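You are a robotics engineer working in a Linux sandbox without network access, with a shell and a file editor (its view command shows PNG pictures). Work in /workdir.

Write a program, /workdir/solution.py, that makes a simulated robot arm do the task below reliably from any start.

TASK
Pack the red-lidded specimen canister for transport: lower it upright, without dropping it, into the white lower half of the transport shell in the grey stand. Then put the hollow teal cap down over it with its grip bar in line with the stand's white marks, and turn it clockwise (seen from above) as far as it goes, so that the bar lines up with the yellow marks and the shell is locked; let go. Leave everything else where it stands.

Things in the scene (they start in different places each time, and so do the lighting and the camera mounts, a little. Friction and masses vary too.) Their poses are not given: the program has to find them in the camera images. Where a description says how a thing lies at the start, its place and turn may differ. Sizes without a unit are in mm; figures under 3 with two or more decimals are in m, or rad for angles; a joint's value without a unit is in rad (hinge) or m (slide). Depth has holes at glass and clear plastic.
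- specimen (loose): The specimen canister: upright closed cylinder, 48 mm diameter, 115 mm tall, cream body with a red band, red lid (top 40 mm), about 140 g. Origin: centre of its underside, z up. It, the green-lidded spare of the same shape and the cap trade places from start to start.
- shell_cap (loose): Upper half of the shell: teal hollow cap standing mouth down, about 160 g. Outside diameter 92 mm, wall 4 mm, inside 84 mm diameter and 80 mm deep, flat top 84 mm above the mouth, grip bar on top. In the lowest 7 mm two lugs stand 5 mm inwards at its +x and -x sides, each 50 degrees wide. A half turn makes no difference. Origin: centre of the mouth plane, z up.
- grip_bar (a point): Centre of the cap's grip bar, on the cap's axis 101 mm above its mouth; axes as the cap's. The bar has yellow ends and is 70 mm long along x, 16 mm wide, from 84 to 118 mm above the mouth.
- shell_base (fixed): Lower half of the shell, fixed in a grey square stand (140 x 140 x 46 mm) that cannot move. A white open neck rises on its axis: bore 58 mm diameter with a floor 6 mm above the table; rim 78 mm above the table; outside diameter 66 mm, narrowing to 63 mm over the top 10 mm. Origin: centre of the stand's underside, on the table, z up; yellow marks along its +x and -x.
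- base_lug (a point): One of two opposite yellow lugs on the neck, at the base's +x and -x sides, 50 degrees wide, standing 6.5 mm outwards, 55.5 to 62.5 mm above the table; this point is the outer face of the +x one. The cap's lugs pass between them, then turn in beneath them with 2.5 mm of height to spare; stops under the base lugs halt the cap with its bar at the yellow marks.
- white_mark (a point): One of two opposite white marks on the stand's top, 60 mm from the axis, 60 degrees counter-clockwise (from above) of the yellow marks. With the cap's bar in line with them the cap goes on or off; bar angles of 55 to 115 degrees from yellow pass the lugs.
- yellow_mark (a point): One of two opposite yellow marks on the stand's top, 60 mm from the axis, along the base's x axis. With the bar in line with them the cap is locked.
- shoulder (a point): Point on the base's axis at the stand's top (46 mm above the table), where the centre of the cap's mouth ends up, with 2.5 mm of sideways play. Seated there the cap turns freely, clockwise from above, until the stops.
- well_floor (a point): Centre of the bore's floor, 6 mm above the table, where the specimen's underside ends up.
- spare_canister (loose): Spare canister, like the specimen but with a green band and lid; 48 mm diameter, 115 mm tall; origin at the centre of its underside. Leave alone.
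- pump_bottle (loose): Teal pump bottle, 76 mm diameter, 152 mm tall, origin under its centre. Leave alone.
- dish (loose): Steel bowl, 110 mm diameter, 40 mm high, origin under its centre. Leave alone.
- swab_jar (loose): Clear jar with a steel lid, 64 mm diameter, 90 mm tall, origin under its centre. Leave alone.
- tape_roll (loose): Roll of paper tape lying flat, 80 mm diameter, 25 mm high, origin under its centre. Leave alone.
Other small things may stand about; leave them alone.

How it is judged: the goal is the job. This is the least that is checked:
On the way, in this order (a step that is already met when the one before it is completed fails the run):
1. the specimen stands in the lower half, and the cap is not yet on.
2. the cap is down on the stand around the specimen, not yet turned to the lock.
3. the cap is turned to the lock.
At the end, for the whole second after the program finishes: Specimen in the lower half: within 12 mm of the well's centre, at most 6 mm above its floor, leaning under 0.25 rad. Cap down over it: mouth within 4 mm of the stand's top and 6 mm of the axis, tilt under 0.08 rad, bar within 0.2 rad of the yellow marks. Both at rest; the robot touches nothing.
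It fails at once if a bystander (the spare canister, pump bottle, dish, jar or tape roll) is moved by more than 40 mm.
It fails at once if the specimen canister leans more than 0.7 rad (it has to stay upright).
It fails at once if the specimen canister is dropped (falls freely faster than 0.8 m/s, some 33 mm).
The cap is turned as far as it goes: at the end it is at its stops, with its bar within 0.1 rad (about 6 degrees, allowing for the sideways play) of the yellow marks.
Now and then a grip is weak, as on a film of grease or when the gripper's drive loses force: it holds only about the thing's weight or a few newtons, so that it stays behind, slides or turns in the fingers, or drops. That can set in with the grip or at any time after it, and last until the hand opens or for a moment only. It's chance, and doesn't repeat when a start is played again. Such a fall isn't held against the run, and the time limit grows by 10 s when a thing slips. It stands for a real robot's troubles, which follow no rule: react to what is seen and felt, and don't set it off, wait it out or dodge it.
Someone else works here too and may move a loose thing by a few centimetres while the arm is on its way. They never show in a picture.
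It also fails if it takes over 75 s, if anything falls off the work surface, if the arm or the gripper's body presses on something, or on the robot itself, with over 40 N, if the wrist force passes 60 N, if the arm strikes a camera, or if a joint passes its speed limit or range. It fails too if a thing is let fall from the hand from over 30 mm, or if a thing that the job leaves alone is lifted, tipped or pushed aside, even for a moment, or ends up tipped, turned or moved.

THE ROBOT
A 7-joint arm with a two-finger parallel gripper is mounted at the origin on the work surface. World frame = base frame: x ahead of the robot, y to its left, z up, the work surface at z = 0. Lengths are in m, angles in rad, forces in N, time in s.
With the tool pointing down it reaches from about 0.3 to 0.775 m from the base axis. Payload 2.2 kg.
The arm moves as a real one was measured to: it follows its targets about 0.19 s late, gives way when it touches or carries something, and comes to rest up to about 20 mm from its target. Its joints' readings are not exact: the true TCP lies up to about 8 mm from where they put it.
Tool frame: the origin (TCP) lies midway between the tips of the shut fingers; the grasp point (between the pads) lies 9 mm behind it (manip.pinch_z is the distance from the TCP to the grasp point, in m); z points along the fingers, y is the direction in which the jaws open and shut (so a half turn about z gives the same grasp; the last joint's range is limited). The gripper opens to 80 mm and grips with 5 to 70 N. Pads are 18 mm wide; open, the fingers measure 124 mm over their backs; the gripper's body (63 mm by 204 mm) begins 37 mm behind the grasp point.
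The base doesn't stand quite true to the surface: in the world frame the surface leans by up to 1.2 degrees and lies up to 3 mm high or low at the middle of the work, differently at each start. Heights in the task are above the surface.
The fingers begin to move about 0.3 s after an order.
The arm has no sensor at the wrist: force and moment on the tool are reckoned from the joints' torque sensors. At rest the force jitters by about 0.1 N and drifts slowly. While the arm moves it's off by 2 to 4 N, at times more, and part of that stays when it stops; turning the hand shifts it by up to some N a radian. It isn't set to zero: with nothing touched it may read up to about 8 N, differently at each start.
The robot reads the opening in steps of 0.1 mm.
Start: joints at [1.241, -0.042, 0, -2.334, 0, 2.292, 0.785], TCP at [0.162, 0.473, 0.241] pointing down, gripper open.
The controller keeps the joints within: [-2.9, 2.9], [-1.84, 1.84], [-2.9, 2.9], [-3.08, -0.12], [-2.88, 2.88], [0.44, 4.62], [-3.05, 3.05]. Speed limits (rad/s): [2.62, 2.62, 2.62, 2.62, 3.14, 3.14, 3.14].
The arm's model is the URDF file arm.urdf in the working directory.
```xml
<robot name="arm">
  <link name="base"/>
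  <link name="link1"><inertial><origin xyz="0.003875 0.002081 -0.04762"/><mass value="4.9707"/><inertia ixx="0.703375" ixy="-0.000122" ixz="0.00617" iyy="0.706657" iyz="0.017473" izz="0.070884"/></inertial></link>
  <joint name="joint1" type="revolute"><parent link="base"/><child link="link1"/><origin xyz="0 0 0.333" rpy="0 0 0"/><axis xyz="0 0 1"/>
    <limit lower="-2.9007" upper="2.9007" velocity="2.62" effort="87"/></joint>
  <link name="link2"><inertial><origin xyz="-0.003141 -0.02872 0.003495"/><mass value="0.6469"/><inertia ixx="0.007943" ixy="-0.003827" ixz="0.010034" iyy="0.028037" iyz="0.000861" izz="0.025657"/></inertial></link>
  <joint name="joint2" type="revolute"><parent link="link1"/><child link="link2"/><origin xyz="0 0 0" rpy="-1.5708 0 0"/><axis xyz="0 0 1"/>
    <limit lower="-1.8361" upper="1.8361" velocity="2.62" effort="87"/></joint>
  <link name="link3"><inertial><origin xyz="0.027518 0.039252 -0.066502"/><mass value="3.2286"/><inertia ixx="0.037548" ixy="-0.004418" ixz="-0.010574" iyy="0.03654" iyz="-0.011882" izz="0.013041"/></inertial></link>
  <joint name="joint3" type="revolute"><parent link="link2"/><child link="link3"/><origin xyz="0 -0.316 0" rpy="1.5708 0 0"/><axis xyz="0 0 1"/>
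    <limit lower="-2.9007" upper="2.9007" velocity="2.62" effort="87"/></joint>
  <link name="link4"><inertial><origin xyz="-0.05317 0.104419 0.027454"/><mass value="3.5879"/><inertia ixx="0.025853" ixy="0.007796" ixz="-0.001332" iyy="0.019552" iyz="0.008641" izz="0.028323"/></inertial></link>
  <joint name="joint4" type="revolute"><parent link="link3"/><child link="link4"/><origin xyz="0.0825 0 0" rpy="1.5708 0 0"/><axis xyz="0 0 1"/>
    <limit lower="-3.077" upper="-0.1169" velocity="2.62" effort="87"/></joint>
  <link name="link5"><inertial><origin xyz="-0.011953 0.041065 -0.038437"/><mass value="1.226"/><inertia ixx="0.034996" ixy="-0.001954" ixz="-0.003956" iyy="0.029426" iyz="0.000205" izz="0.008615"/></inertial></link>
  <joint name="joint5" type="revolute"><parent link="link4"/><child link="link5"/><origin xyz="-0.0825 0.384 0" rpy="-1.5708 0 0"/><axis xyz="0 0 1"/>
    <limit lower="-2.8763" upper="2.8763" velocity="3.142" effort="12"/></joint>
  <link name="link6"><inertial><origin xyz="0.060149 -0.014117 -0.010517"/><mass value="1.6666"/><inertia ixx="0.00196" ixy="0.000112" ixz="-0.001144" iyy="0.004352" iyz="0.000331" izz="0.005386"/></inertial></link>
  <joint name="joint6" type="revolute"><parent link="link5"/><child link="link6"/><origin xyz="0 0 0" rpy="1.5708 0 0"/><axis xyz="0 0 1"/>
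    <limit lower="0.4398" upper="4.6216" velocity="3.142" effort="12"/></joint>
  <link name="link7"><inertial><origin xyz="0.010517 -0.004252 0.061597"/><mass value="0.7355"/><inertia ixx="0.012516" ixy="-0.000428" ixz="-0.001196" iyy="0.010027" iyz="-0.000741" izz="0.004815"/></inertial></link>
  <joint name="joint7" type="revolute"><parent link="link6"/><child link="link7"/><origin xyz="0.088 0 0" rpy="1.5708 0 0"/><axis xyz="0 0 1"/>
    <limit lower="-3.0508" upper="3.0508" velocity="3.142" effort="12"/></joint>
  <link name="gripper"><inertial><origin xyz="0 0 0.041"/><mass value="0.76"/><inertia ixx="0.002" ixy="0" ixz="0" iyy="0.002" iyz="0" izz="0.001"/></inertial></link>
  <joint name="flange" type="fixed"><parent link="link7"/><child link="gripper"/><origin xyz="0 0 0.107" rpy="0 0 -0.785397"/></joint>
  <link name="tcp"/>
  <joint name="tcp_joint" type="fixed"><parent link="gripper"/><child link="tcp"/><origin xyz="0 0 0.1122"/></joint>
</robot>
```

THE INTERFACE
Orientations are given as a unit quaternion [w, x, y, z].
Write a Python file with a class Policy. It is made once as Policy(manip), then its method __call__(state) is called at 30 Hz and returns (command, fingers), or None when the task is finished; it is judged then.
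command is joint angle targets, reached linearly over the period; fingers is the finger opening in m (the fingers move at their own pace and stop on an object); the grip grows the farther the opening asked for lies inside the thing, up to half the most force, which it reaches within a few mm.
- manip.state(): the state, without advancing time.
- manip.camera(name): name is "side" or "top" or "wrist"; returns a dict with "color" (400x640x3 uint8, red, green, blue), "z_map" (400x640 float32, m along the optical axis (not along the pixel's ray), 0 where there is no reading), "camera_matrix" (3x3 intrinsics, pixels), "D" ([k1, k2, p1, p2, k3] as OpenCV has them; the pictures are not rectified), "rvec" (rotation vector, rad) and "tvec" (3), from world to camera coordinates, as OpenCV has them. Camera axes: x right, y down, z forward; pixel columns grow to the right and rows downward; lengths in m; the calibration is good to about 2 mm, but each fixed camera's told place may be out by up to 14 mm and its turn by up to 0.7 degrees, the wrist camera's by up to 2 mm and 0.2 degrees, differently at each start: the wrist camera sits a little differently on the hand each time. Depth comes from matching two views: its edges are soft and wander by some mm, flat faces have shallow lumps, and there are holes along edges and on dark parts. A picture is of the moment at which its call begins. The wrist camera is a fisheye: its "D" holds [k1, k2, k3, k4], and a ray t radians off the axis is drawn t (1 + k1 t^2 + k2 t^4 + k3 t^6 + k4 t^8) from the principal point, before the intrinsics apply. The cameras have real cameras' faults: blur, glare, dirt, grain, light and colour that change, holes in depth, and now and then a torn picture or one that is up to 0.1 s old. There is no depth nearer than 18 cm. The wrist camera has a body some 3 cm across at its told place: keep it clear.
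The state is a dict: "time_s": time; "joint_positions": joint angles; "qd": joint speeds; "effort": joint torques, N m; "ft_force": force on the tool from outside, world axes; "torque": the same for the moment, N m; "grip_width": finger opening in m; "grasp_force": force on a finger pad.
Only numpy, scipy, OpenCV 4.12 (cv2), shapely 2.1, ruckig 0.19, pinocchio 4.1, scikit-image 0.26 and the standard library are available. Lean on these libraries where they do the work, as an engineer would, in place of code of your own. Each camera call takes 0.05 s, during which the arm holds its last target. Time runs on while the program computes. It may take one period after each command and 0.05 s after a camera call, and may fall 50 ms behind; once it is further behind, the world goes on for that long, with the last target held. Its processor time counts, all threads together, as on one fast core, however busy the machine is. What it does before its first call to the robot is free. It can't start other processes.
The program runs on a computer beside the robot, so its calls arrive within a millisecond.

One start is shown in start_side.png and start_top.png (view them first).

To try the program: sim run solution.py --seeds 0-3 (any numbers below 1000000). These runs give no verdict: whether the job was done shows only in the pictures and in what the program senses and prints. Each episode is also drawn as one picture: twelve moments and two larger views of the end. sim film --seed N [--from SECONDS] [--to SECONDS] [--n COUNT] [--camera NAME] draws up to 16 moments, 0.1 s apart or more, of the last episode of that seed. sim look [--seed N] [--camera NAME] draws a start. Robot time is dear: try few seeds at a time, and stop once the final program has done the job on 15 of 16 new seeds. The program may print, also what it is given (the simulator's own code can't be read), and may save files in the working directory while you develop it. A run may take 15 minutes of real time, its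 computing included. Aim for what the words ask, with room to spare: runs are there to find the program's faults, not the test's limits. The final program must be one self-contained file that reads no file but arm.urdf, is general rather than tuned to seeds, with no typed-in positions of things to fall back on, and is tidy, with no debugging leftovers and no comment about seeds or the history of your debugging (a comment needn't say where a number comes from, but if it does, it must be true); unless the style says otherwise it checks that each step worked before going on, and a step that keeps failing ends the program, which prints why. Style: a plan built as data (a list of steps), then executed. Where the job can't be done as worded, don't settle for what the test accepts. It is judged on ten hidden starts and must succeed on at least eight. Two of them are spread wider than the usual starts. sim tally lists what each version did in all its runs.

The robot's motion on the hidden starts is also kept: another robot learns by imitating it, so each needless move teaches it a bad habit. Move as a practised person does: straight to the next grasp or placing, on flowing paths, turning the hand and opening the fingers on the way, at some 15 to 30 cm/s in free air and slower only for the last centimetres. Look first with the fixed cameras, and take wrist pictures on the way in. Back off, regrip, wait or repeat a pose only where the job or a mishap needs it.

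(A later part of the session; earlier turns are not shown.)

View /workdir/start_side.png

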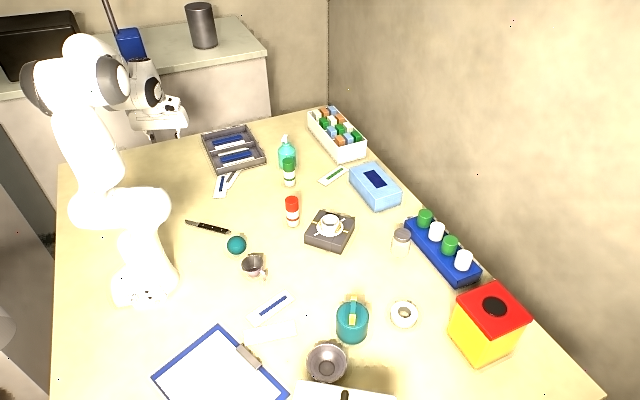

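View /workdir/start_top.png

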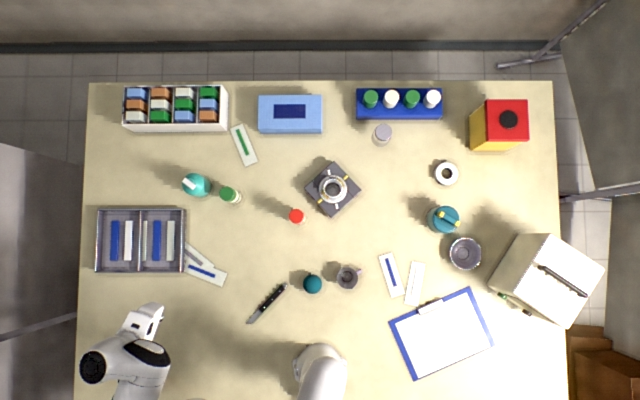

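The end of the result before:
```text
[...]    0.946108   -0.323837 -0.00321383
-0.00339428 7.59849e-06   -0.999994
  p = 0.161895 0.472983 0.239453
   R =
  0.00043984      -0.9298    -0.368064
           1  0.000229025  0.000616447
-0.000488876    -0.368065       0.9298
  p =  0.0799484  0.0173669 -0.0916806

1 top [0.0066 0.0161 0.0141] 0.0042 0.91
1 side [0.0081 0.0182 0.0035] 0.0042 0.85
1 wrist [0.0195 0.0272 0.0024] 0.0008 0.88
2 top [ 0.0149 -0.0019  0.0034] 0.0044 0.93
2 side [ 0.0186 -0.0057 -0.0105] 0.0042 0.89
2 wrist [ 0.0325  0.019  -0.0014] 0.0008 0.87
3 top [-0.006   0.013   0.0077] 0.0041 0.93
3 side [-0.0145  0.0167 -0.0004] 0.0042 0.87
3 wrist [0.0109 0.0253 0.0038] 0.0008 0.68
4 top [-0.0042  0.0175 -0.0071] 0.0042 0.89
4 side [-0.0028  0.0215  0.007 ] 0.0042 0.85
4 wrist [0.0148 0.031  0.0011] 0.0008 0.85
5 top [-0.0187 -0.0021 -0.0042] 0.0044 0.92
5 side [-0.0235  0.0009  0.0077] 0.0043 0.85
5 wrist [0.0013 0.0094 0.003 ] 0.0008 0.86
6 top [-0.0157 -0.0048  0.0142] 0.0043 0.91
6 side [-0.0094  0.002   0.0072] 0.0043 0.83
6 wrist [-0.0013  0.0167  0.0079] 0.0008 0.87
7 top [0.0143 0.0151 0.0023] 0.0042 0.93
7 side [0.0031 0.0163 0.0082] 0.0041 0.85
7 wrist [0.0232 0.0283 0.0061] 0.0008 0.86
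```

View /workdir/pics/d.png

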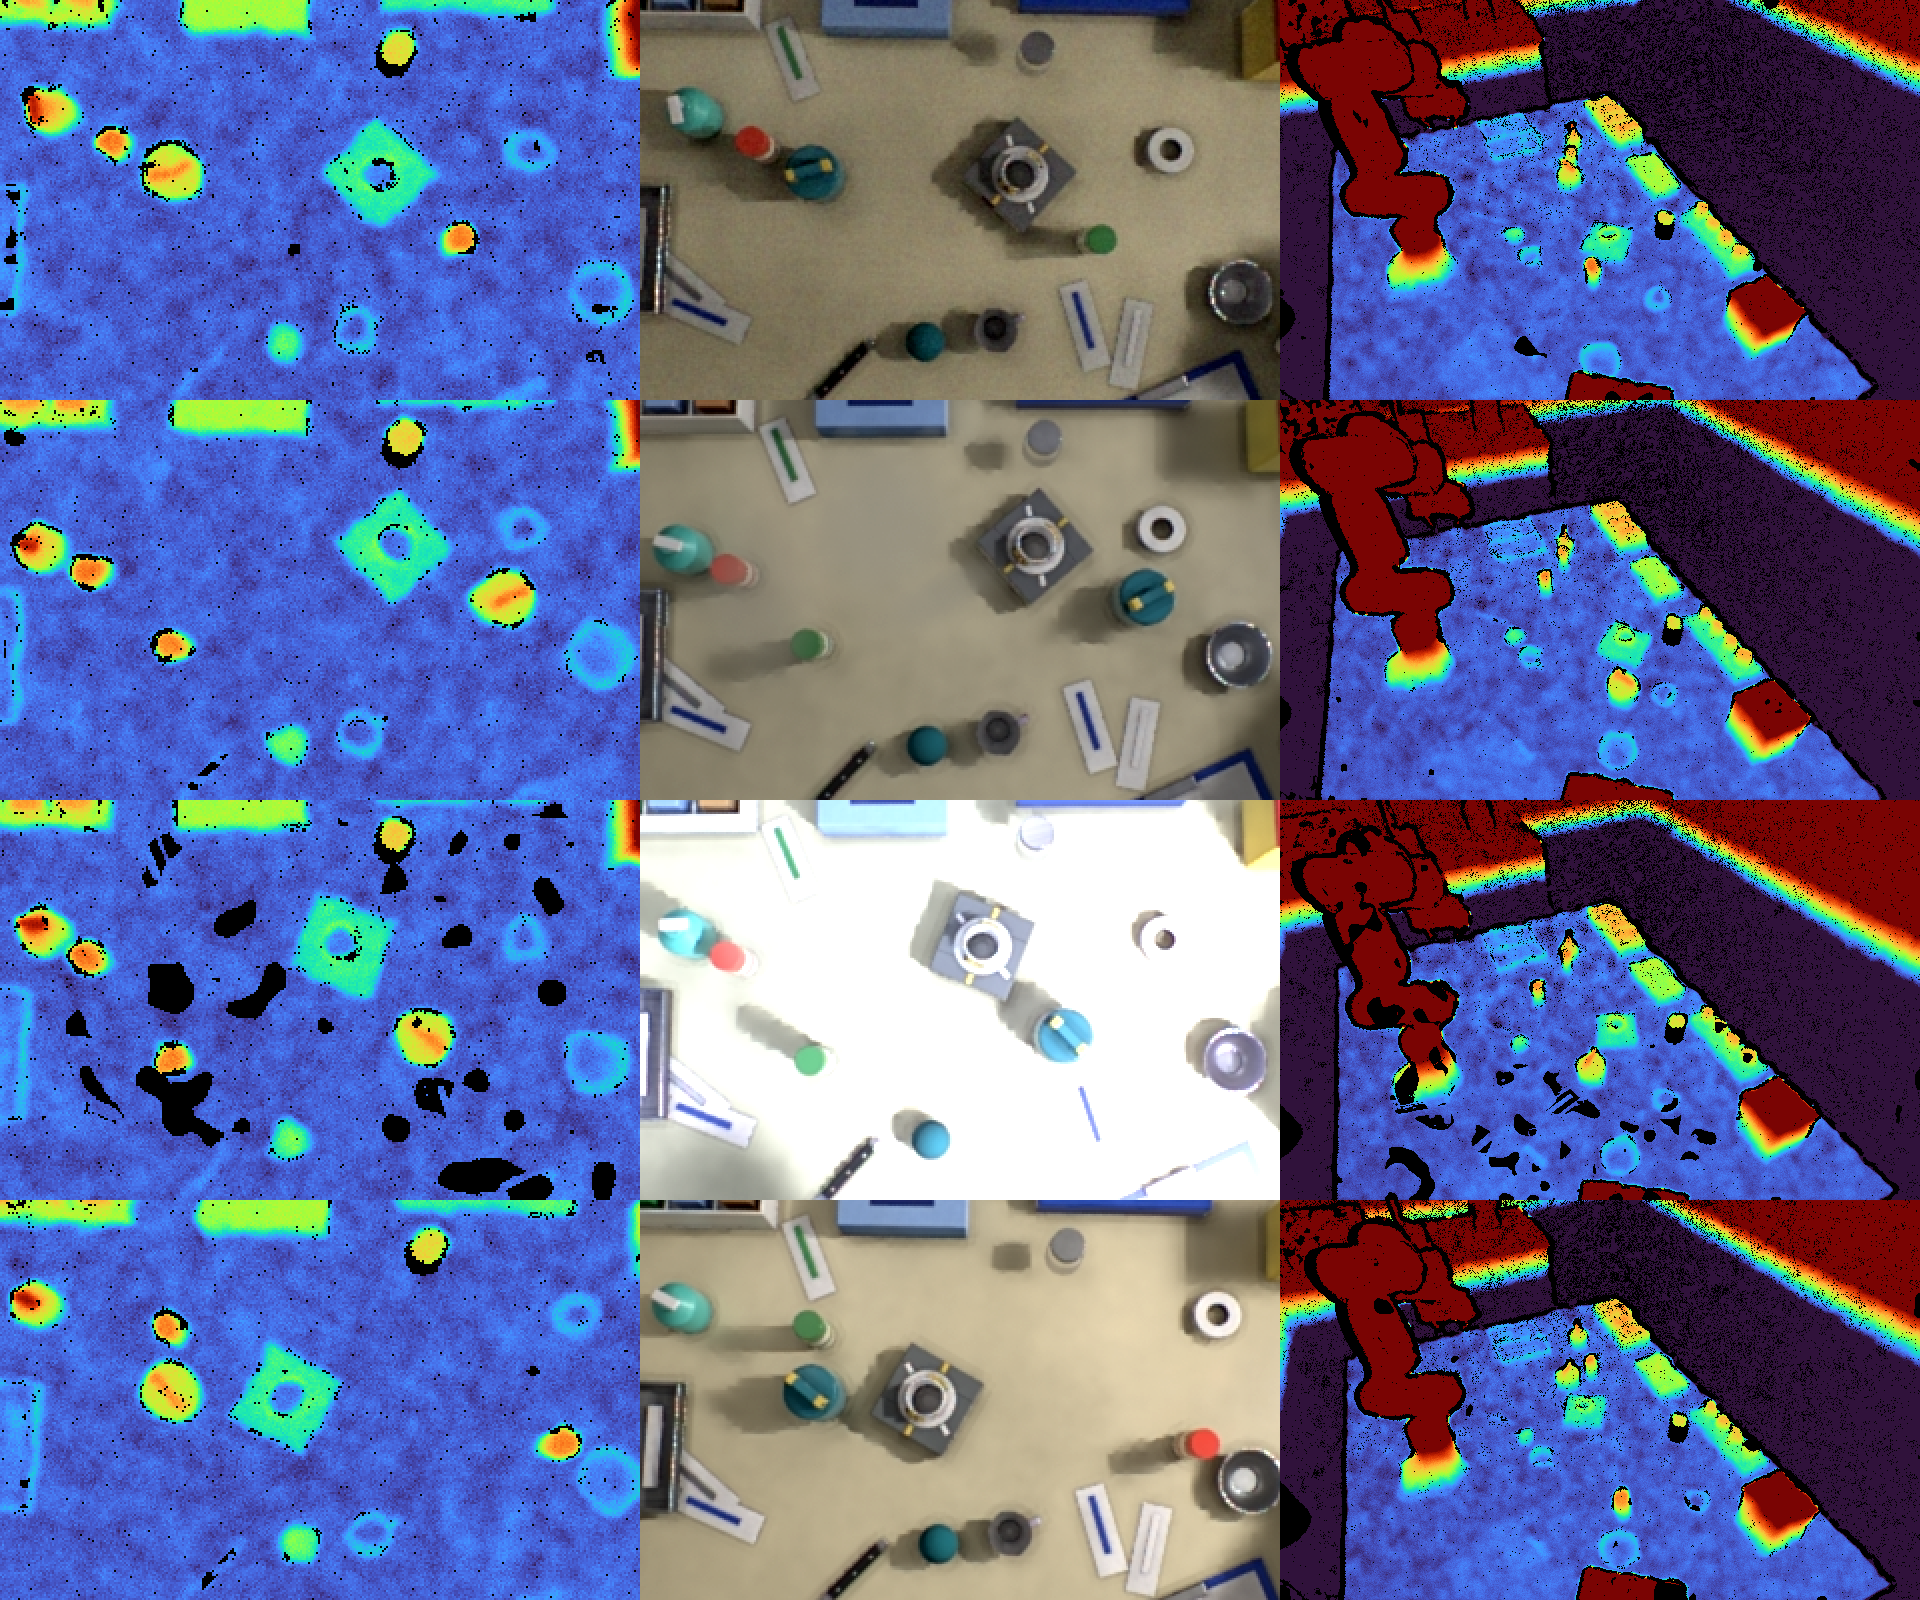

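```bash
cd /workdir; cat > coarse.py <<'E'
import cv2, numpy as np
from scipy import ndimage
cv2.setNumThreads(1)
_R={}
def rays(c,fish):
    key=c['camera_matrix'].tobytes()
    if key not in _R:
        v,u=np.mgrid[:400,:640];p=np.stack([u,v],-1).reshape(-1,1,2).astype(np.float64)
        n=(cv2.fisheye.undistortPoints if fish else cv2.undistortPoints)(p,c['camera_matrix'],c['D']).reshape(400,640,2)
        _R[key]=np.dstack([n,np.ones((400,640))]).astype('f4')
    return _R[key]
def cloud(c,fish=False):
    R=cv2.Rodrigues(c['rvec'])[0];return (rays(c,fish)*c['z_map'][...,None]-c['tvec'])@R
def plane(Q):
    A=np.c_[Q[:,:2],np.ones(len(Q))];w=np.ones(len(Q),bool)
    for i in range(8):
        co=np.linalg.lstsq(A[w],Q[w,2],rcond=None)[0];r=Q[:,2]-A@co;w=abs(r)<2.5*r[w].std()
    return co
X0,Y0,C=0.1,-0.65,0.004
NX,NY=200,325
def ring(a,b):
    n=int(b/C)+1;y,x=np.mgrid[-n:n+1,-n:n+1]*C;r=np.hypot(x,y);k=((r>=a)&(r<=b)).astype('f4');return k/k.sum()
def survey(c):
    P=cloud(c);ok=c['z_map']>0
    s=ok&(abs(P[...,2])<.05)&(P[...,0]>.15)&(P[...,0]<.8)&(abs(P[...,1])<.55)
    co=plane(P[s][::7])
    h=P[...,2]-P[...,:2]@co[:2]-co[2]
    i=np.round((P[...,0]-X0)/C).astype(int);j=np.round((P[...,1]-Y0)/C).astype(int)
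    s=ok&(i>=0)&(i<NX)&(j>=0)&(j<NY)
    o=np.argsort(h[s]);H=np.full((NX,NY),np.nan,'f4');H[i[s][o],j[s][o]]=h[s][o]
    col=c['color'].astype('f4');wb=np.median(col[ok&(abs(h)<.01)],axis=0)
    col=col/col.sum(-1,keepdims=True).clip(1)
    M=np.zeros((NX,NY,3),'f4');M[i[s][o],j[s][o]]=col[s][o]
    val=np.isfinite(H)
    def share(m,a,b):
        k=ring(a,b);return cv2.filter2D(m.astype('f4'),-1,k)/cv2.filter2D(val.astype('f4'),-1,k).clip(.4)
    band=lambda a,b:(H>a)&(H<b)
    red=M[...,0]>1.4*np.maximum(M[...,1],M[...,2]); teal=M[...,0]<.75*np.minimum(M[...,1],M[...,2]*1.2)
    S={'spec':share(red&band(.085,.135),0,.02)-share(red&(H>.06),.04,.055),
       'cap':share(teal&band(.065,.1),.018,.042)+share(band(.065,.13),0,.042)-1*share(H>.13,0,.05)-share(H>.06,.056,.066),
       'stand':share(band(.032,.066),.042,.066)+.5*share(band(-.02,.035),0,.018)-share(H>.03,.105,.115)}
    out={}
    for n,s in S.items():
        s=cv2.GaussianBlur(s,(0,0),1);a=np.unravel_index(s.argmax(),s.shape);s2=s.copy();s2[max(a[0]-15,0):a[0]+15,max(a[1]-15,0):a[1]+15]=-9
        out[n]=(np.array([X0+a[0]*C,Y0+a[1]*C]),s.max(),s2.max())
    return out,H,co
if __name__=='__main__':
    import pickle,time
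    for k in range(8):
        d=pickle.load(open(f'data/s{k}.pkl','rb'))
        for n in('top','side'):
            t=time.time();o,H,co=survey(d[n]);print(k,n,{a:(b[0].round(3).tolist(),round(float(b[1]),2),round(float(b[2]),2)) for a,b in o.items()},round(time.time()-t,3))
E
python3 coarse.py; python3 -c "import ruckig;print(ruckig.__version__)"; python3 -c "import matplotlib;print(matplotlib.__version__)"
```

```text
0 top {'spec': ([0.5, 0.222], 0.97, 0.31), 'cap': ([0.596, 0.358], 1.6, 1.24), 'stand': ([0.644, 0.038], 1.48, 0.7)} 0.162
0 side {'spec': ([0.52, 0.198], 0.79, 0.7), 'cap': ([0.6, 0.326], 1.45, 1.26), 'stand': ([0.656, 0.018], 0.99, 0.77)} 0.131
1 top {'spec': ([0.608, 0.31], 0.92, 0.81), 'cap': ([0.564, 0.214], 1.66, 1.02), 'stand': ([0.568, -0.13], 1.48, 0.71)} 0.109
1 side {'spec': ([0.608, 0.318], 0.79, 0.24), 'cap': ([0.56, 0.218], 1.4, 1.07), 'stand': ([0.568, -0.126], 0.98, 0.77)} 0.097
2 top {'spec': ([0.56, -0.27], 0.92, 0.32), 'cap': ([0.508, 0.07], 1.64, 0.95), 'stand': ([0.62, -0.102], 1.48, 0.7)} 0.108
2 side {'spec': ([0.572, -0.25], 0.88, 0.5), 'cap': ([0.52, 0.074], 1.45, 1.43), 'stand': ([0.624, -0.094], 0.98, 0.73)} 0.1
3 top {'spec': ([0.572, 0.342], 0.97, 0.89), 'cap': ([0.516, -0.334], 1.7, 1.23), 'stand': ([0.612, -0.158], 1.47, 0.71)} 0.109
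3 side {'spec': ([0.552, 0.346], 0.62, 0.4), 'cap': ([0.504, -0.33], 1.52, 0.94), 'stand': ([0.592, -0.154], 0.98, 0.8)} 0.104
4 top {'spec': ([0.58, 0.354], 0.98, 0.0), 'cap': ([0.44, -0.198], 1.65, 1.01), 'stand': ([0.6, -0.066], 1.46, 0.69)} 0.106
4 side {'spec': ([0.576, 0.358], 0.68, 0.17), 'cap': ([0.436, -0.198], 1.72, 0.8), 'stand': ([0.596, -0.062], 0.96, 0.69)} 0.109
5 top {'spec': ([0.48, 0.246], 0.95, 0.52), 'cap': ([0.604, 0.226], 1.65, 1.12), 'stand': ([0.532, 0.074], 1.48, 0.7)} 0.145
5 side {'spec': ([0.832, 0.362], 0.91, 0.66), 'cap': ([0.596, 0.214], 1.32, 1.03), 'stand': ([0.532, 0.062], 0.96, 0.69)} 0.11
6 top {'spec': ([0.564, 0.326], 0.96, 0.48), 'cap': ([0.432, 0.062], 1.63, 1.13), 'stand': ([0.66, 0.014], 1.47, 0.69)} 0.129
6 side {'spec': ([0.856, 0.374], 0.73, 0.61), 'cap': ([0.444, 0.074], 1.31, 1.08), 'stand': ([0.676, 0.034], 0.99, 0.69)} 0.111
7 top {'spec': ([0.448, -0.402], 0.95, 0.26), 'cap': ([0.512, 0.234], 1.67, 0.94), 'stand': ([0.512, 0.046], 1.47, 0.7)} 0.117
7 side {'spec': ([0.44, -0.382], 0.93, 0.19), 'cap': ([0.504, 0.238], 1.64, 1.28), 'stand': ([0.5, 0.058], 0.98, 0.75)} 0.103
Traceback (most recent call last):
  File "<string>", line 1, in <module>
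    import ruckig;print(ruckig.__version__)
    ^^^^^^^^^^^^^
ImportError: libstdc++.so.6: cannot open shared object file: No such file or directory
Traceback (most recent call last):
  File "<string>", line 1, in <module>
    import matplotlib;print(matplotlib.__version__)
    ^^^^^^^^^^^^^^^^^
ModuleNotFoundError: No module named 'matplotlib'
```

```bash
cd /workdir; python3 -c "import numpy,ruckig;print(ruckig.__version__)"; python3 -c "import pinocchio,ruckig;print(ruckig.__version__)"
cat > probe1.py <<'E'
import numpy as np, pickle, os, time
try:
    import ruckig; print('ruckig ok')
except Exception as e: print(e)
import pinocchio as pin
exec(open('coarse.py').read().split("if __name__")[0])
m=pin.buildModelFromUrdf('arm.urdf');dd=m.createData();F=m.getFrameId('tcp')
def fk(q): pin.framesForwardKinematics(m,dd,q);return dd.oMf[F].copy()
def rot(y): return pin.rpy.rpyToMatrix(np.pi,0,y)
def ik(q,p,y):
    q=q.copy()
    for i in range(4):
        T=fk(q);e=np.r_[p-T.translation,pin.log3(rot(y)@T.rotation.T)]
        J=pin.computeFrameJacobian(m,dd,q,F,pin.LOCAL_WORLD_ALIGNED);k=[0,1,3,4,5,6]
        q[k]+=np.linalg.solve(J[:,k],e)
    return q
class Policy:
    def __init__(s, manip):
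        s.m=manip;s.g=s.run();s.log=[];s.pics=[]
    def __call__(s, st):
        s.st=st
        r=next(s.g,None)
        if r is not None: s.log.append((st,r[0].copy(),s.qd.copy()))
        else: pickle.dump((s.log,s.pics),open(f'data/p{int(time.time()*1e3)%10**8}.pkl','wb'))
        return r
    def go(s,p,y,T,hold=1.2,integ=True,pic=True):
        p0,y0=s.p,s.y;n=int(T*30);p=np.array(p)
        for i in range(1,n+1):
            u=i/n;u=u**3*(10-15*u+6*u*u)
            s.qd=ik(s.qd,p0+(p-p0)*u,y0+(y-y0)*u);yield s.qd+s.I,.08
        s.p,s.y=p,y
        for i in range(int(hold*30)):
            if integ and i>15: s.I+=.07*(s.qd-s.st['joint_positions'])
            yield s.qd+s.I,.08
        if pic: s.pics.append((s.m.state(),s.m.camera('wrist')))
    def run(s):
        s.qd=s.st['joint_positions'].copy();s.I=np.zeros(7);T=fk(s.qd);s.p=T.translation;s.y=np.arctan2(T.rotation[1,0],T.rotation[0,0])
        c=s.m.camera('top');s.pics.append((s.st,c));o,H,co=survey(c);print(o)
        a=o['spec'][0];b=o['stand'][0];c=o['cap'][0]
        yield from s.go([*a,.25],.3,2,2.)
        yield from s.go([*a,.175],.3,1,1.5)
        yield from s.go([*a,.22],.3,.6,0,pic=False)
        yield from s.go([*b,.22],0,1.5,2)
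        yield from s.go([*b,.22],1.3,1.5,1.5)
        yield from s.go([*b,.22],-1.3,2,1.5)
        yield from s.go([*b,.14],-1.3,1,1.5)
        yield from s.go([b[0]+.004,b[1],.14],-1.3,.5,1,False,False)
        yield from s.go([b[0]+.004,b[1]+.004,.14],-1.3,.5,1,False,False)
        yield from s.go([b[0]-.004,b[1]-.004,.14],-1.3,.5,1,False,False)
        yield from s.go([*b,.22],0,1,0,pic=False)
        yield from s.go([*c,.25],0,1.5,2)
        yield from s.go([*c,.175],0,1,1.5)
E
sim run probe1.py --seeds 1-4; ls data
```

```text
0.19.4
0.19.4
seed 1: ran (32.92 s, 0.07 s of it while the program computed)
  peaks (forces smoothed over 0.04 s; joint_speed as a share of its limit): {'wrist_N': 1.45, 'joint_speed': 0.7}
  printed:
    ruckig ok
    {'spec': (array([0.5  , 0.222]), np.float32(0.966878), np.float32(0.31480303)), 'cap': (array([0.596, 0.358]), np.float32(1.6012465), np.float32(1.2425165)), 'stand': (array([0.644, 0.038]), np.float32(1.4765267), np.float32(0.6989399))}
seed 2: ran (32.94 s, 0.09 s of it while the program computed)
  peaks (forces smoothed over 0.04 s; joint_speed as a share of its limit): {'wrist_N': 1.81, 'joint_speed': 0.71}; upsets: ['specimen was moved 19 mm at 4.9 s']
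  printed:
    ruckig ok
    {'spec': (array([0.608, 0.31 ]), np.float32(0.9222448), np.float32(0.8069554)), 'cap': (array([0.564, 0.214]), np.float32(1.6584169), np.float32(1.0237883)), 'stand': (array([ 0.568, -0.13 ]), np.float32(1.4821954), np.float32(0.7141637))}
seed 3: ran (32.94 s, 0.09 s of it while the program computed)
  peaks (forces smoothed over 0.04 s; joint_speed as a share of its limit): {'wrist_N': 2.34, 'joint_speed': 0.8}; upsets: ['specimen was moved 25 mm at 1.7 s']
  printed:
    ruckig ok
    {'spec': (array([ 0.56, -0.27]), np.float32(0.922085), np.float32(0.321469)), 'cap': (array([0.508, 0.07 ]), np.float32(1.6397383), np.float32(0.95267266)), 'stand': (array([ 0.62 , -0.102]), np.float32(1.4816637), np.float32(0.6957358))}
seed 4: ran (32.94 s, 0.09 s of it while the program computed)
  peaks (forces smoothed over 0.04 s; joint_speed as a share of its limit): {'wrist_N': 1.01, 'joint_speed': 0.7}
  printed:
    ruckig ok
    {'spec': (array([0.48 , 0.246]), np.float32(0.9477538), np.float32(0.52216935)), 'cap': (array([0.604, 0.226]), np.float32(1.650254), np.float32(1.1177709)), 'stand': (array([0.532, 0.074]), np.float32(1.4771446), np.float32(0.6970787))}
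seed 1 drawn, picture: /workdir/pics/film_12_1.png
seed 2 drawn, picture: /workdir/pics/film_12_2.png
seed 3 drawn, picture: /workdir/pics/film_12_3.png
seed 4 drawn, picture: /workdir/pics/film_12_4.png
4 run
p20049522.pkl
p20049856.pkl
p20050310.pkl
p20050368.pkl
s0.pkl
s1.pkl
s2.pkl
s3.pkl
s4.pkl
s5.pkl
s6.pkl
s7.pkl
```

```bash
cd /workdir; cat > plot.py <<'E'
import cv2,numpy as np
def plot(panels,fn,W=1500,Hh=220):
    ims=[]
    cols=[(0,0,220),(0,150,0),(220,0,0),(0,160,200),(200,0,200),(160,160,0),(0,0,0)]
    for name,t,Y,*lim in panels:
        Y=np.array(Y,float).reshape(len(t),-1);t=np.array(t);im=np.full((Hh,W,3),255,'u1')
        lo,hi=lim[0] if lim else (np.nanmin(Y),np.nanmax(Y)+1e-9)
        X=lambda a:(60+(a-t[0])/(t[-1]-t[0])*(W-70));V=lambda a:Hh-15-(a-lo)/(hi-lo)*(Hh-30)
        for s in np.arange(np.ceil(t[0]),t[-1]): cv2.line(im,(int(X(s)),0),(int(X(s)),Hh),(225,)*3);cv2.putText(im,'%d'%s,(int(X(s)),Hh-2),0,.35,0)
        for v in np.linspace(lo,hi,5): cv2.line(im,(60,int(V(v))),(W,int(V(v))),(225,)*3);cv2.putText(im,'%.3g'%v,(0,int(V(v))),0,.4,0)
        for k in range(Y.shape[1]): cv2.polylines(im,[np.c_[X(t),V(np.nan_to_num(Y[:,k])).clip(-5,Hh+5)].astype('i4')],0,cols[k%7],1,16)
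        cv2.putText(im,name,(70,14),0,.5,0);ims.append(im)
    cv2.imwrite(fn,np.vstack(ims))
E
cat > v3.py <<'E'
import pickle,glob
from probe1 import *
from plot import plot
np.set_printoptions(precision=4,suppress=True)
rows=[];pan=[]
for i,f in enumerate(sorted(glob.glob('data/p*.pkl'))):
    log,pics=pickle.load(open(f,'rb'))
    t=[l[0]['time_s'] for l in log];q=np.array([l[0]['joint_positions'] for l in log]);qc=np.array([l[1] for l in log]);qd=np.array([l[2] for l in log])
    P=lambda Q:np.array([fk(x).translation for x in Q])*1e3
    if i<2:
        pan+=[('p-pdes',t,P(q)-P(qd),(-10,10)),('q-qcmd',t,q-qc,(-.02,.02)),('I',t,qc-qd),('F',t,[l[0]['ft_force'] for l in log])]
    rows.append([c['color'][...,::-1] for s,c in pics[1:]])
    for s,c in pics[1:]:
        Q=cloud(c,True);ok=(c['z_map']>0)&(abs(Q[...,2])<.02);co=plane(Q[ok][::5]);T=fk(s['joint_positions']);print(i,T.translation,co[:2],co[2]+co[:2]@T.translation[:2])
plot(pan,'pics/pl.png')
for i in (0,1,2,3): cv2.imwrite(f'pics/w{i}.png',np.vstack([np.hstack(rows[i][j:j+2]) for j in (0,2,4,6)]))
cv2.imwrite('pics/w01.png',np.hstack([cv2.imread('pics/w0.png'),cv2.imread('pics/w1.png')[:,:640]]))
E
python3 v3.py
```

View /workdir/pics/pl.png

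View /workdir/pics/w01.png

```text
ruckig ok
0 [ 0.5602 -0.2703  0.2497] [ 0.0308 -0.0109] 0.0012060065219029505
0 [ 0.562  -0.2711  0.1719] [ 0.0312 -0.0101] 0.0012414945827766075
0 [ 0.621  -0.1021  0.2196] [ 0.0349 -0.0058] 0.0033827816292161424
0 [ 0.6207 -0.1014  0.2194] [ 0.0355 -0.0085] 0.003330408670132654
0 [ 0.6203 -0.1035  0.2194] [ 0.0374 -0.0049] 0.0033546723484864163
0 [ 0.6218 -0.1019  0.1381] [ 0.0378 -0.0039] 0.0034487153798217554
0 [0.5089 0.0702 0.2496] [0.0375 0.0002] 0.001231090787637043
0 [0.5054 0.0696 0.1748] [0.0372 0.0018] 0.0011602136031231072
1 [0.4802 0.246  0.2498] [ 0.0069 -0.0036] 0.004245670512034651
1 [0.4817 0.2468 0.1727] [ 0.0063 -0.0022] 0.004378435847538821
1 [0.5304 0.0743 0.2217] [ 0.0055 -0.0092] 0.004236996124219235
1 [0.5319 0.0734 0.22  ] [ 0.0067 -0.0115] 0.004217417855562549
1 [0.5318 0.0733 0.2199] [ 0.0076 -0.0079] 0.0042730377449408585
1 [0.5344 0.074  0.1368] [ 0.0075 -0.0064] 0.0044405636032844404
1 [0.6054 0.2254 0.2497] [ 0.0075 -0.0059] 0.0036485969797948365
1 [0.6057 0.2267 0.1732] [ 0.0073 -0.0049] 0.003825540416444953
2 [0.6084 0.3101 0.2498] [0.0249 0.0109] 0.009425207489963394
2 [0.6096 0.3109 0.1734] [0.0247 0.0118] 0.009342196957972806
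2 [ 0.5665 -0.1298  0.2221] [ 0.0186 -0.0014] 0.002365061804683259
2 [ 0.5689 -0.1298  0.2196] [ 0.0213 -0.0009] 0.0023563882723662503
2 [ 0.5687 -0.1306  0.2192] [0.0174 0.0008] 0.002396814377051394
2 [ 0.5704 -0.131   0.1369] [0.0176 0.0021] 0.002289287862321153
2 [0.5652 0.2142 0.2495] [0.0237 0.0091] 0.007284326316237016
2 [0.566  0.2142 0.1728] [0.0233 0.0104] 0.007189029856868322
3 [0.5002 0.222  0.2498] [ 0.0021 -0.002 ] 0.0058840311601929905
3 [0.5017 0.2227 0.1727] [ 0.0016 -0.0007] 0.00557581216016148
3 [0.6451 0.0386 0.2196] [ 0.0012 -0.0091] 0.004335271780374644
3 [0.645  0.0386 0.2195] [ 0.002  -0.0114] 0.004322537987218954
3 [0.6443 0.0368 0.2192] [ 0.0029 -0.0081] 0.004368665585609659
3 [0.6454 0.0382 0.1386] [ 0.0031 -0.0069] 0.004079057307842566
3 [0.597  0.358  0.2497] [0.0038 0.0003] 0.005371714513692192
3 [0.5978 0.3585 0.1735] [0.0031 0.0011] 0.00507331361002321
```

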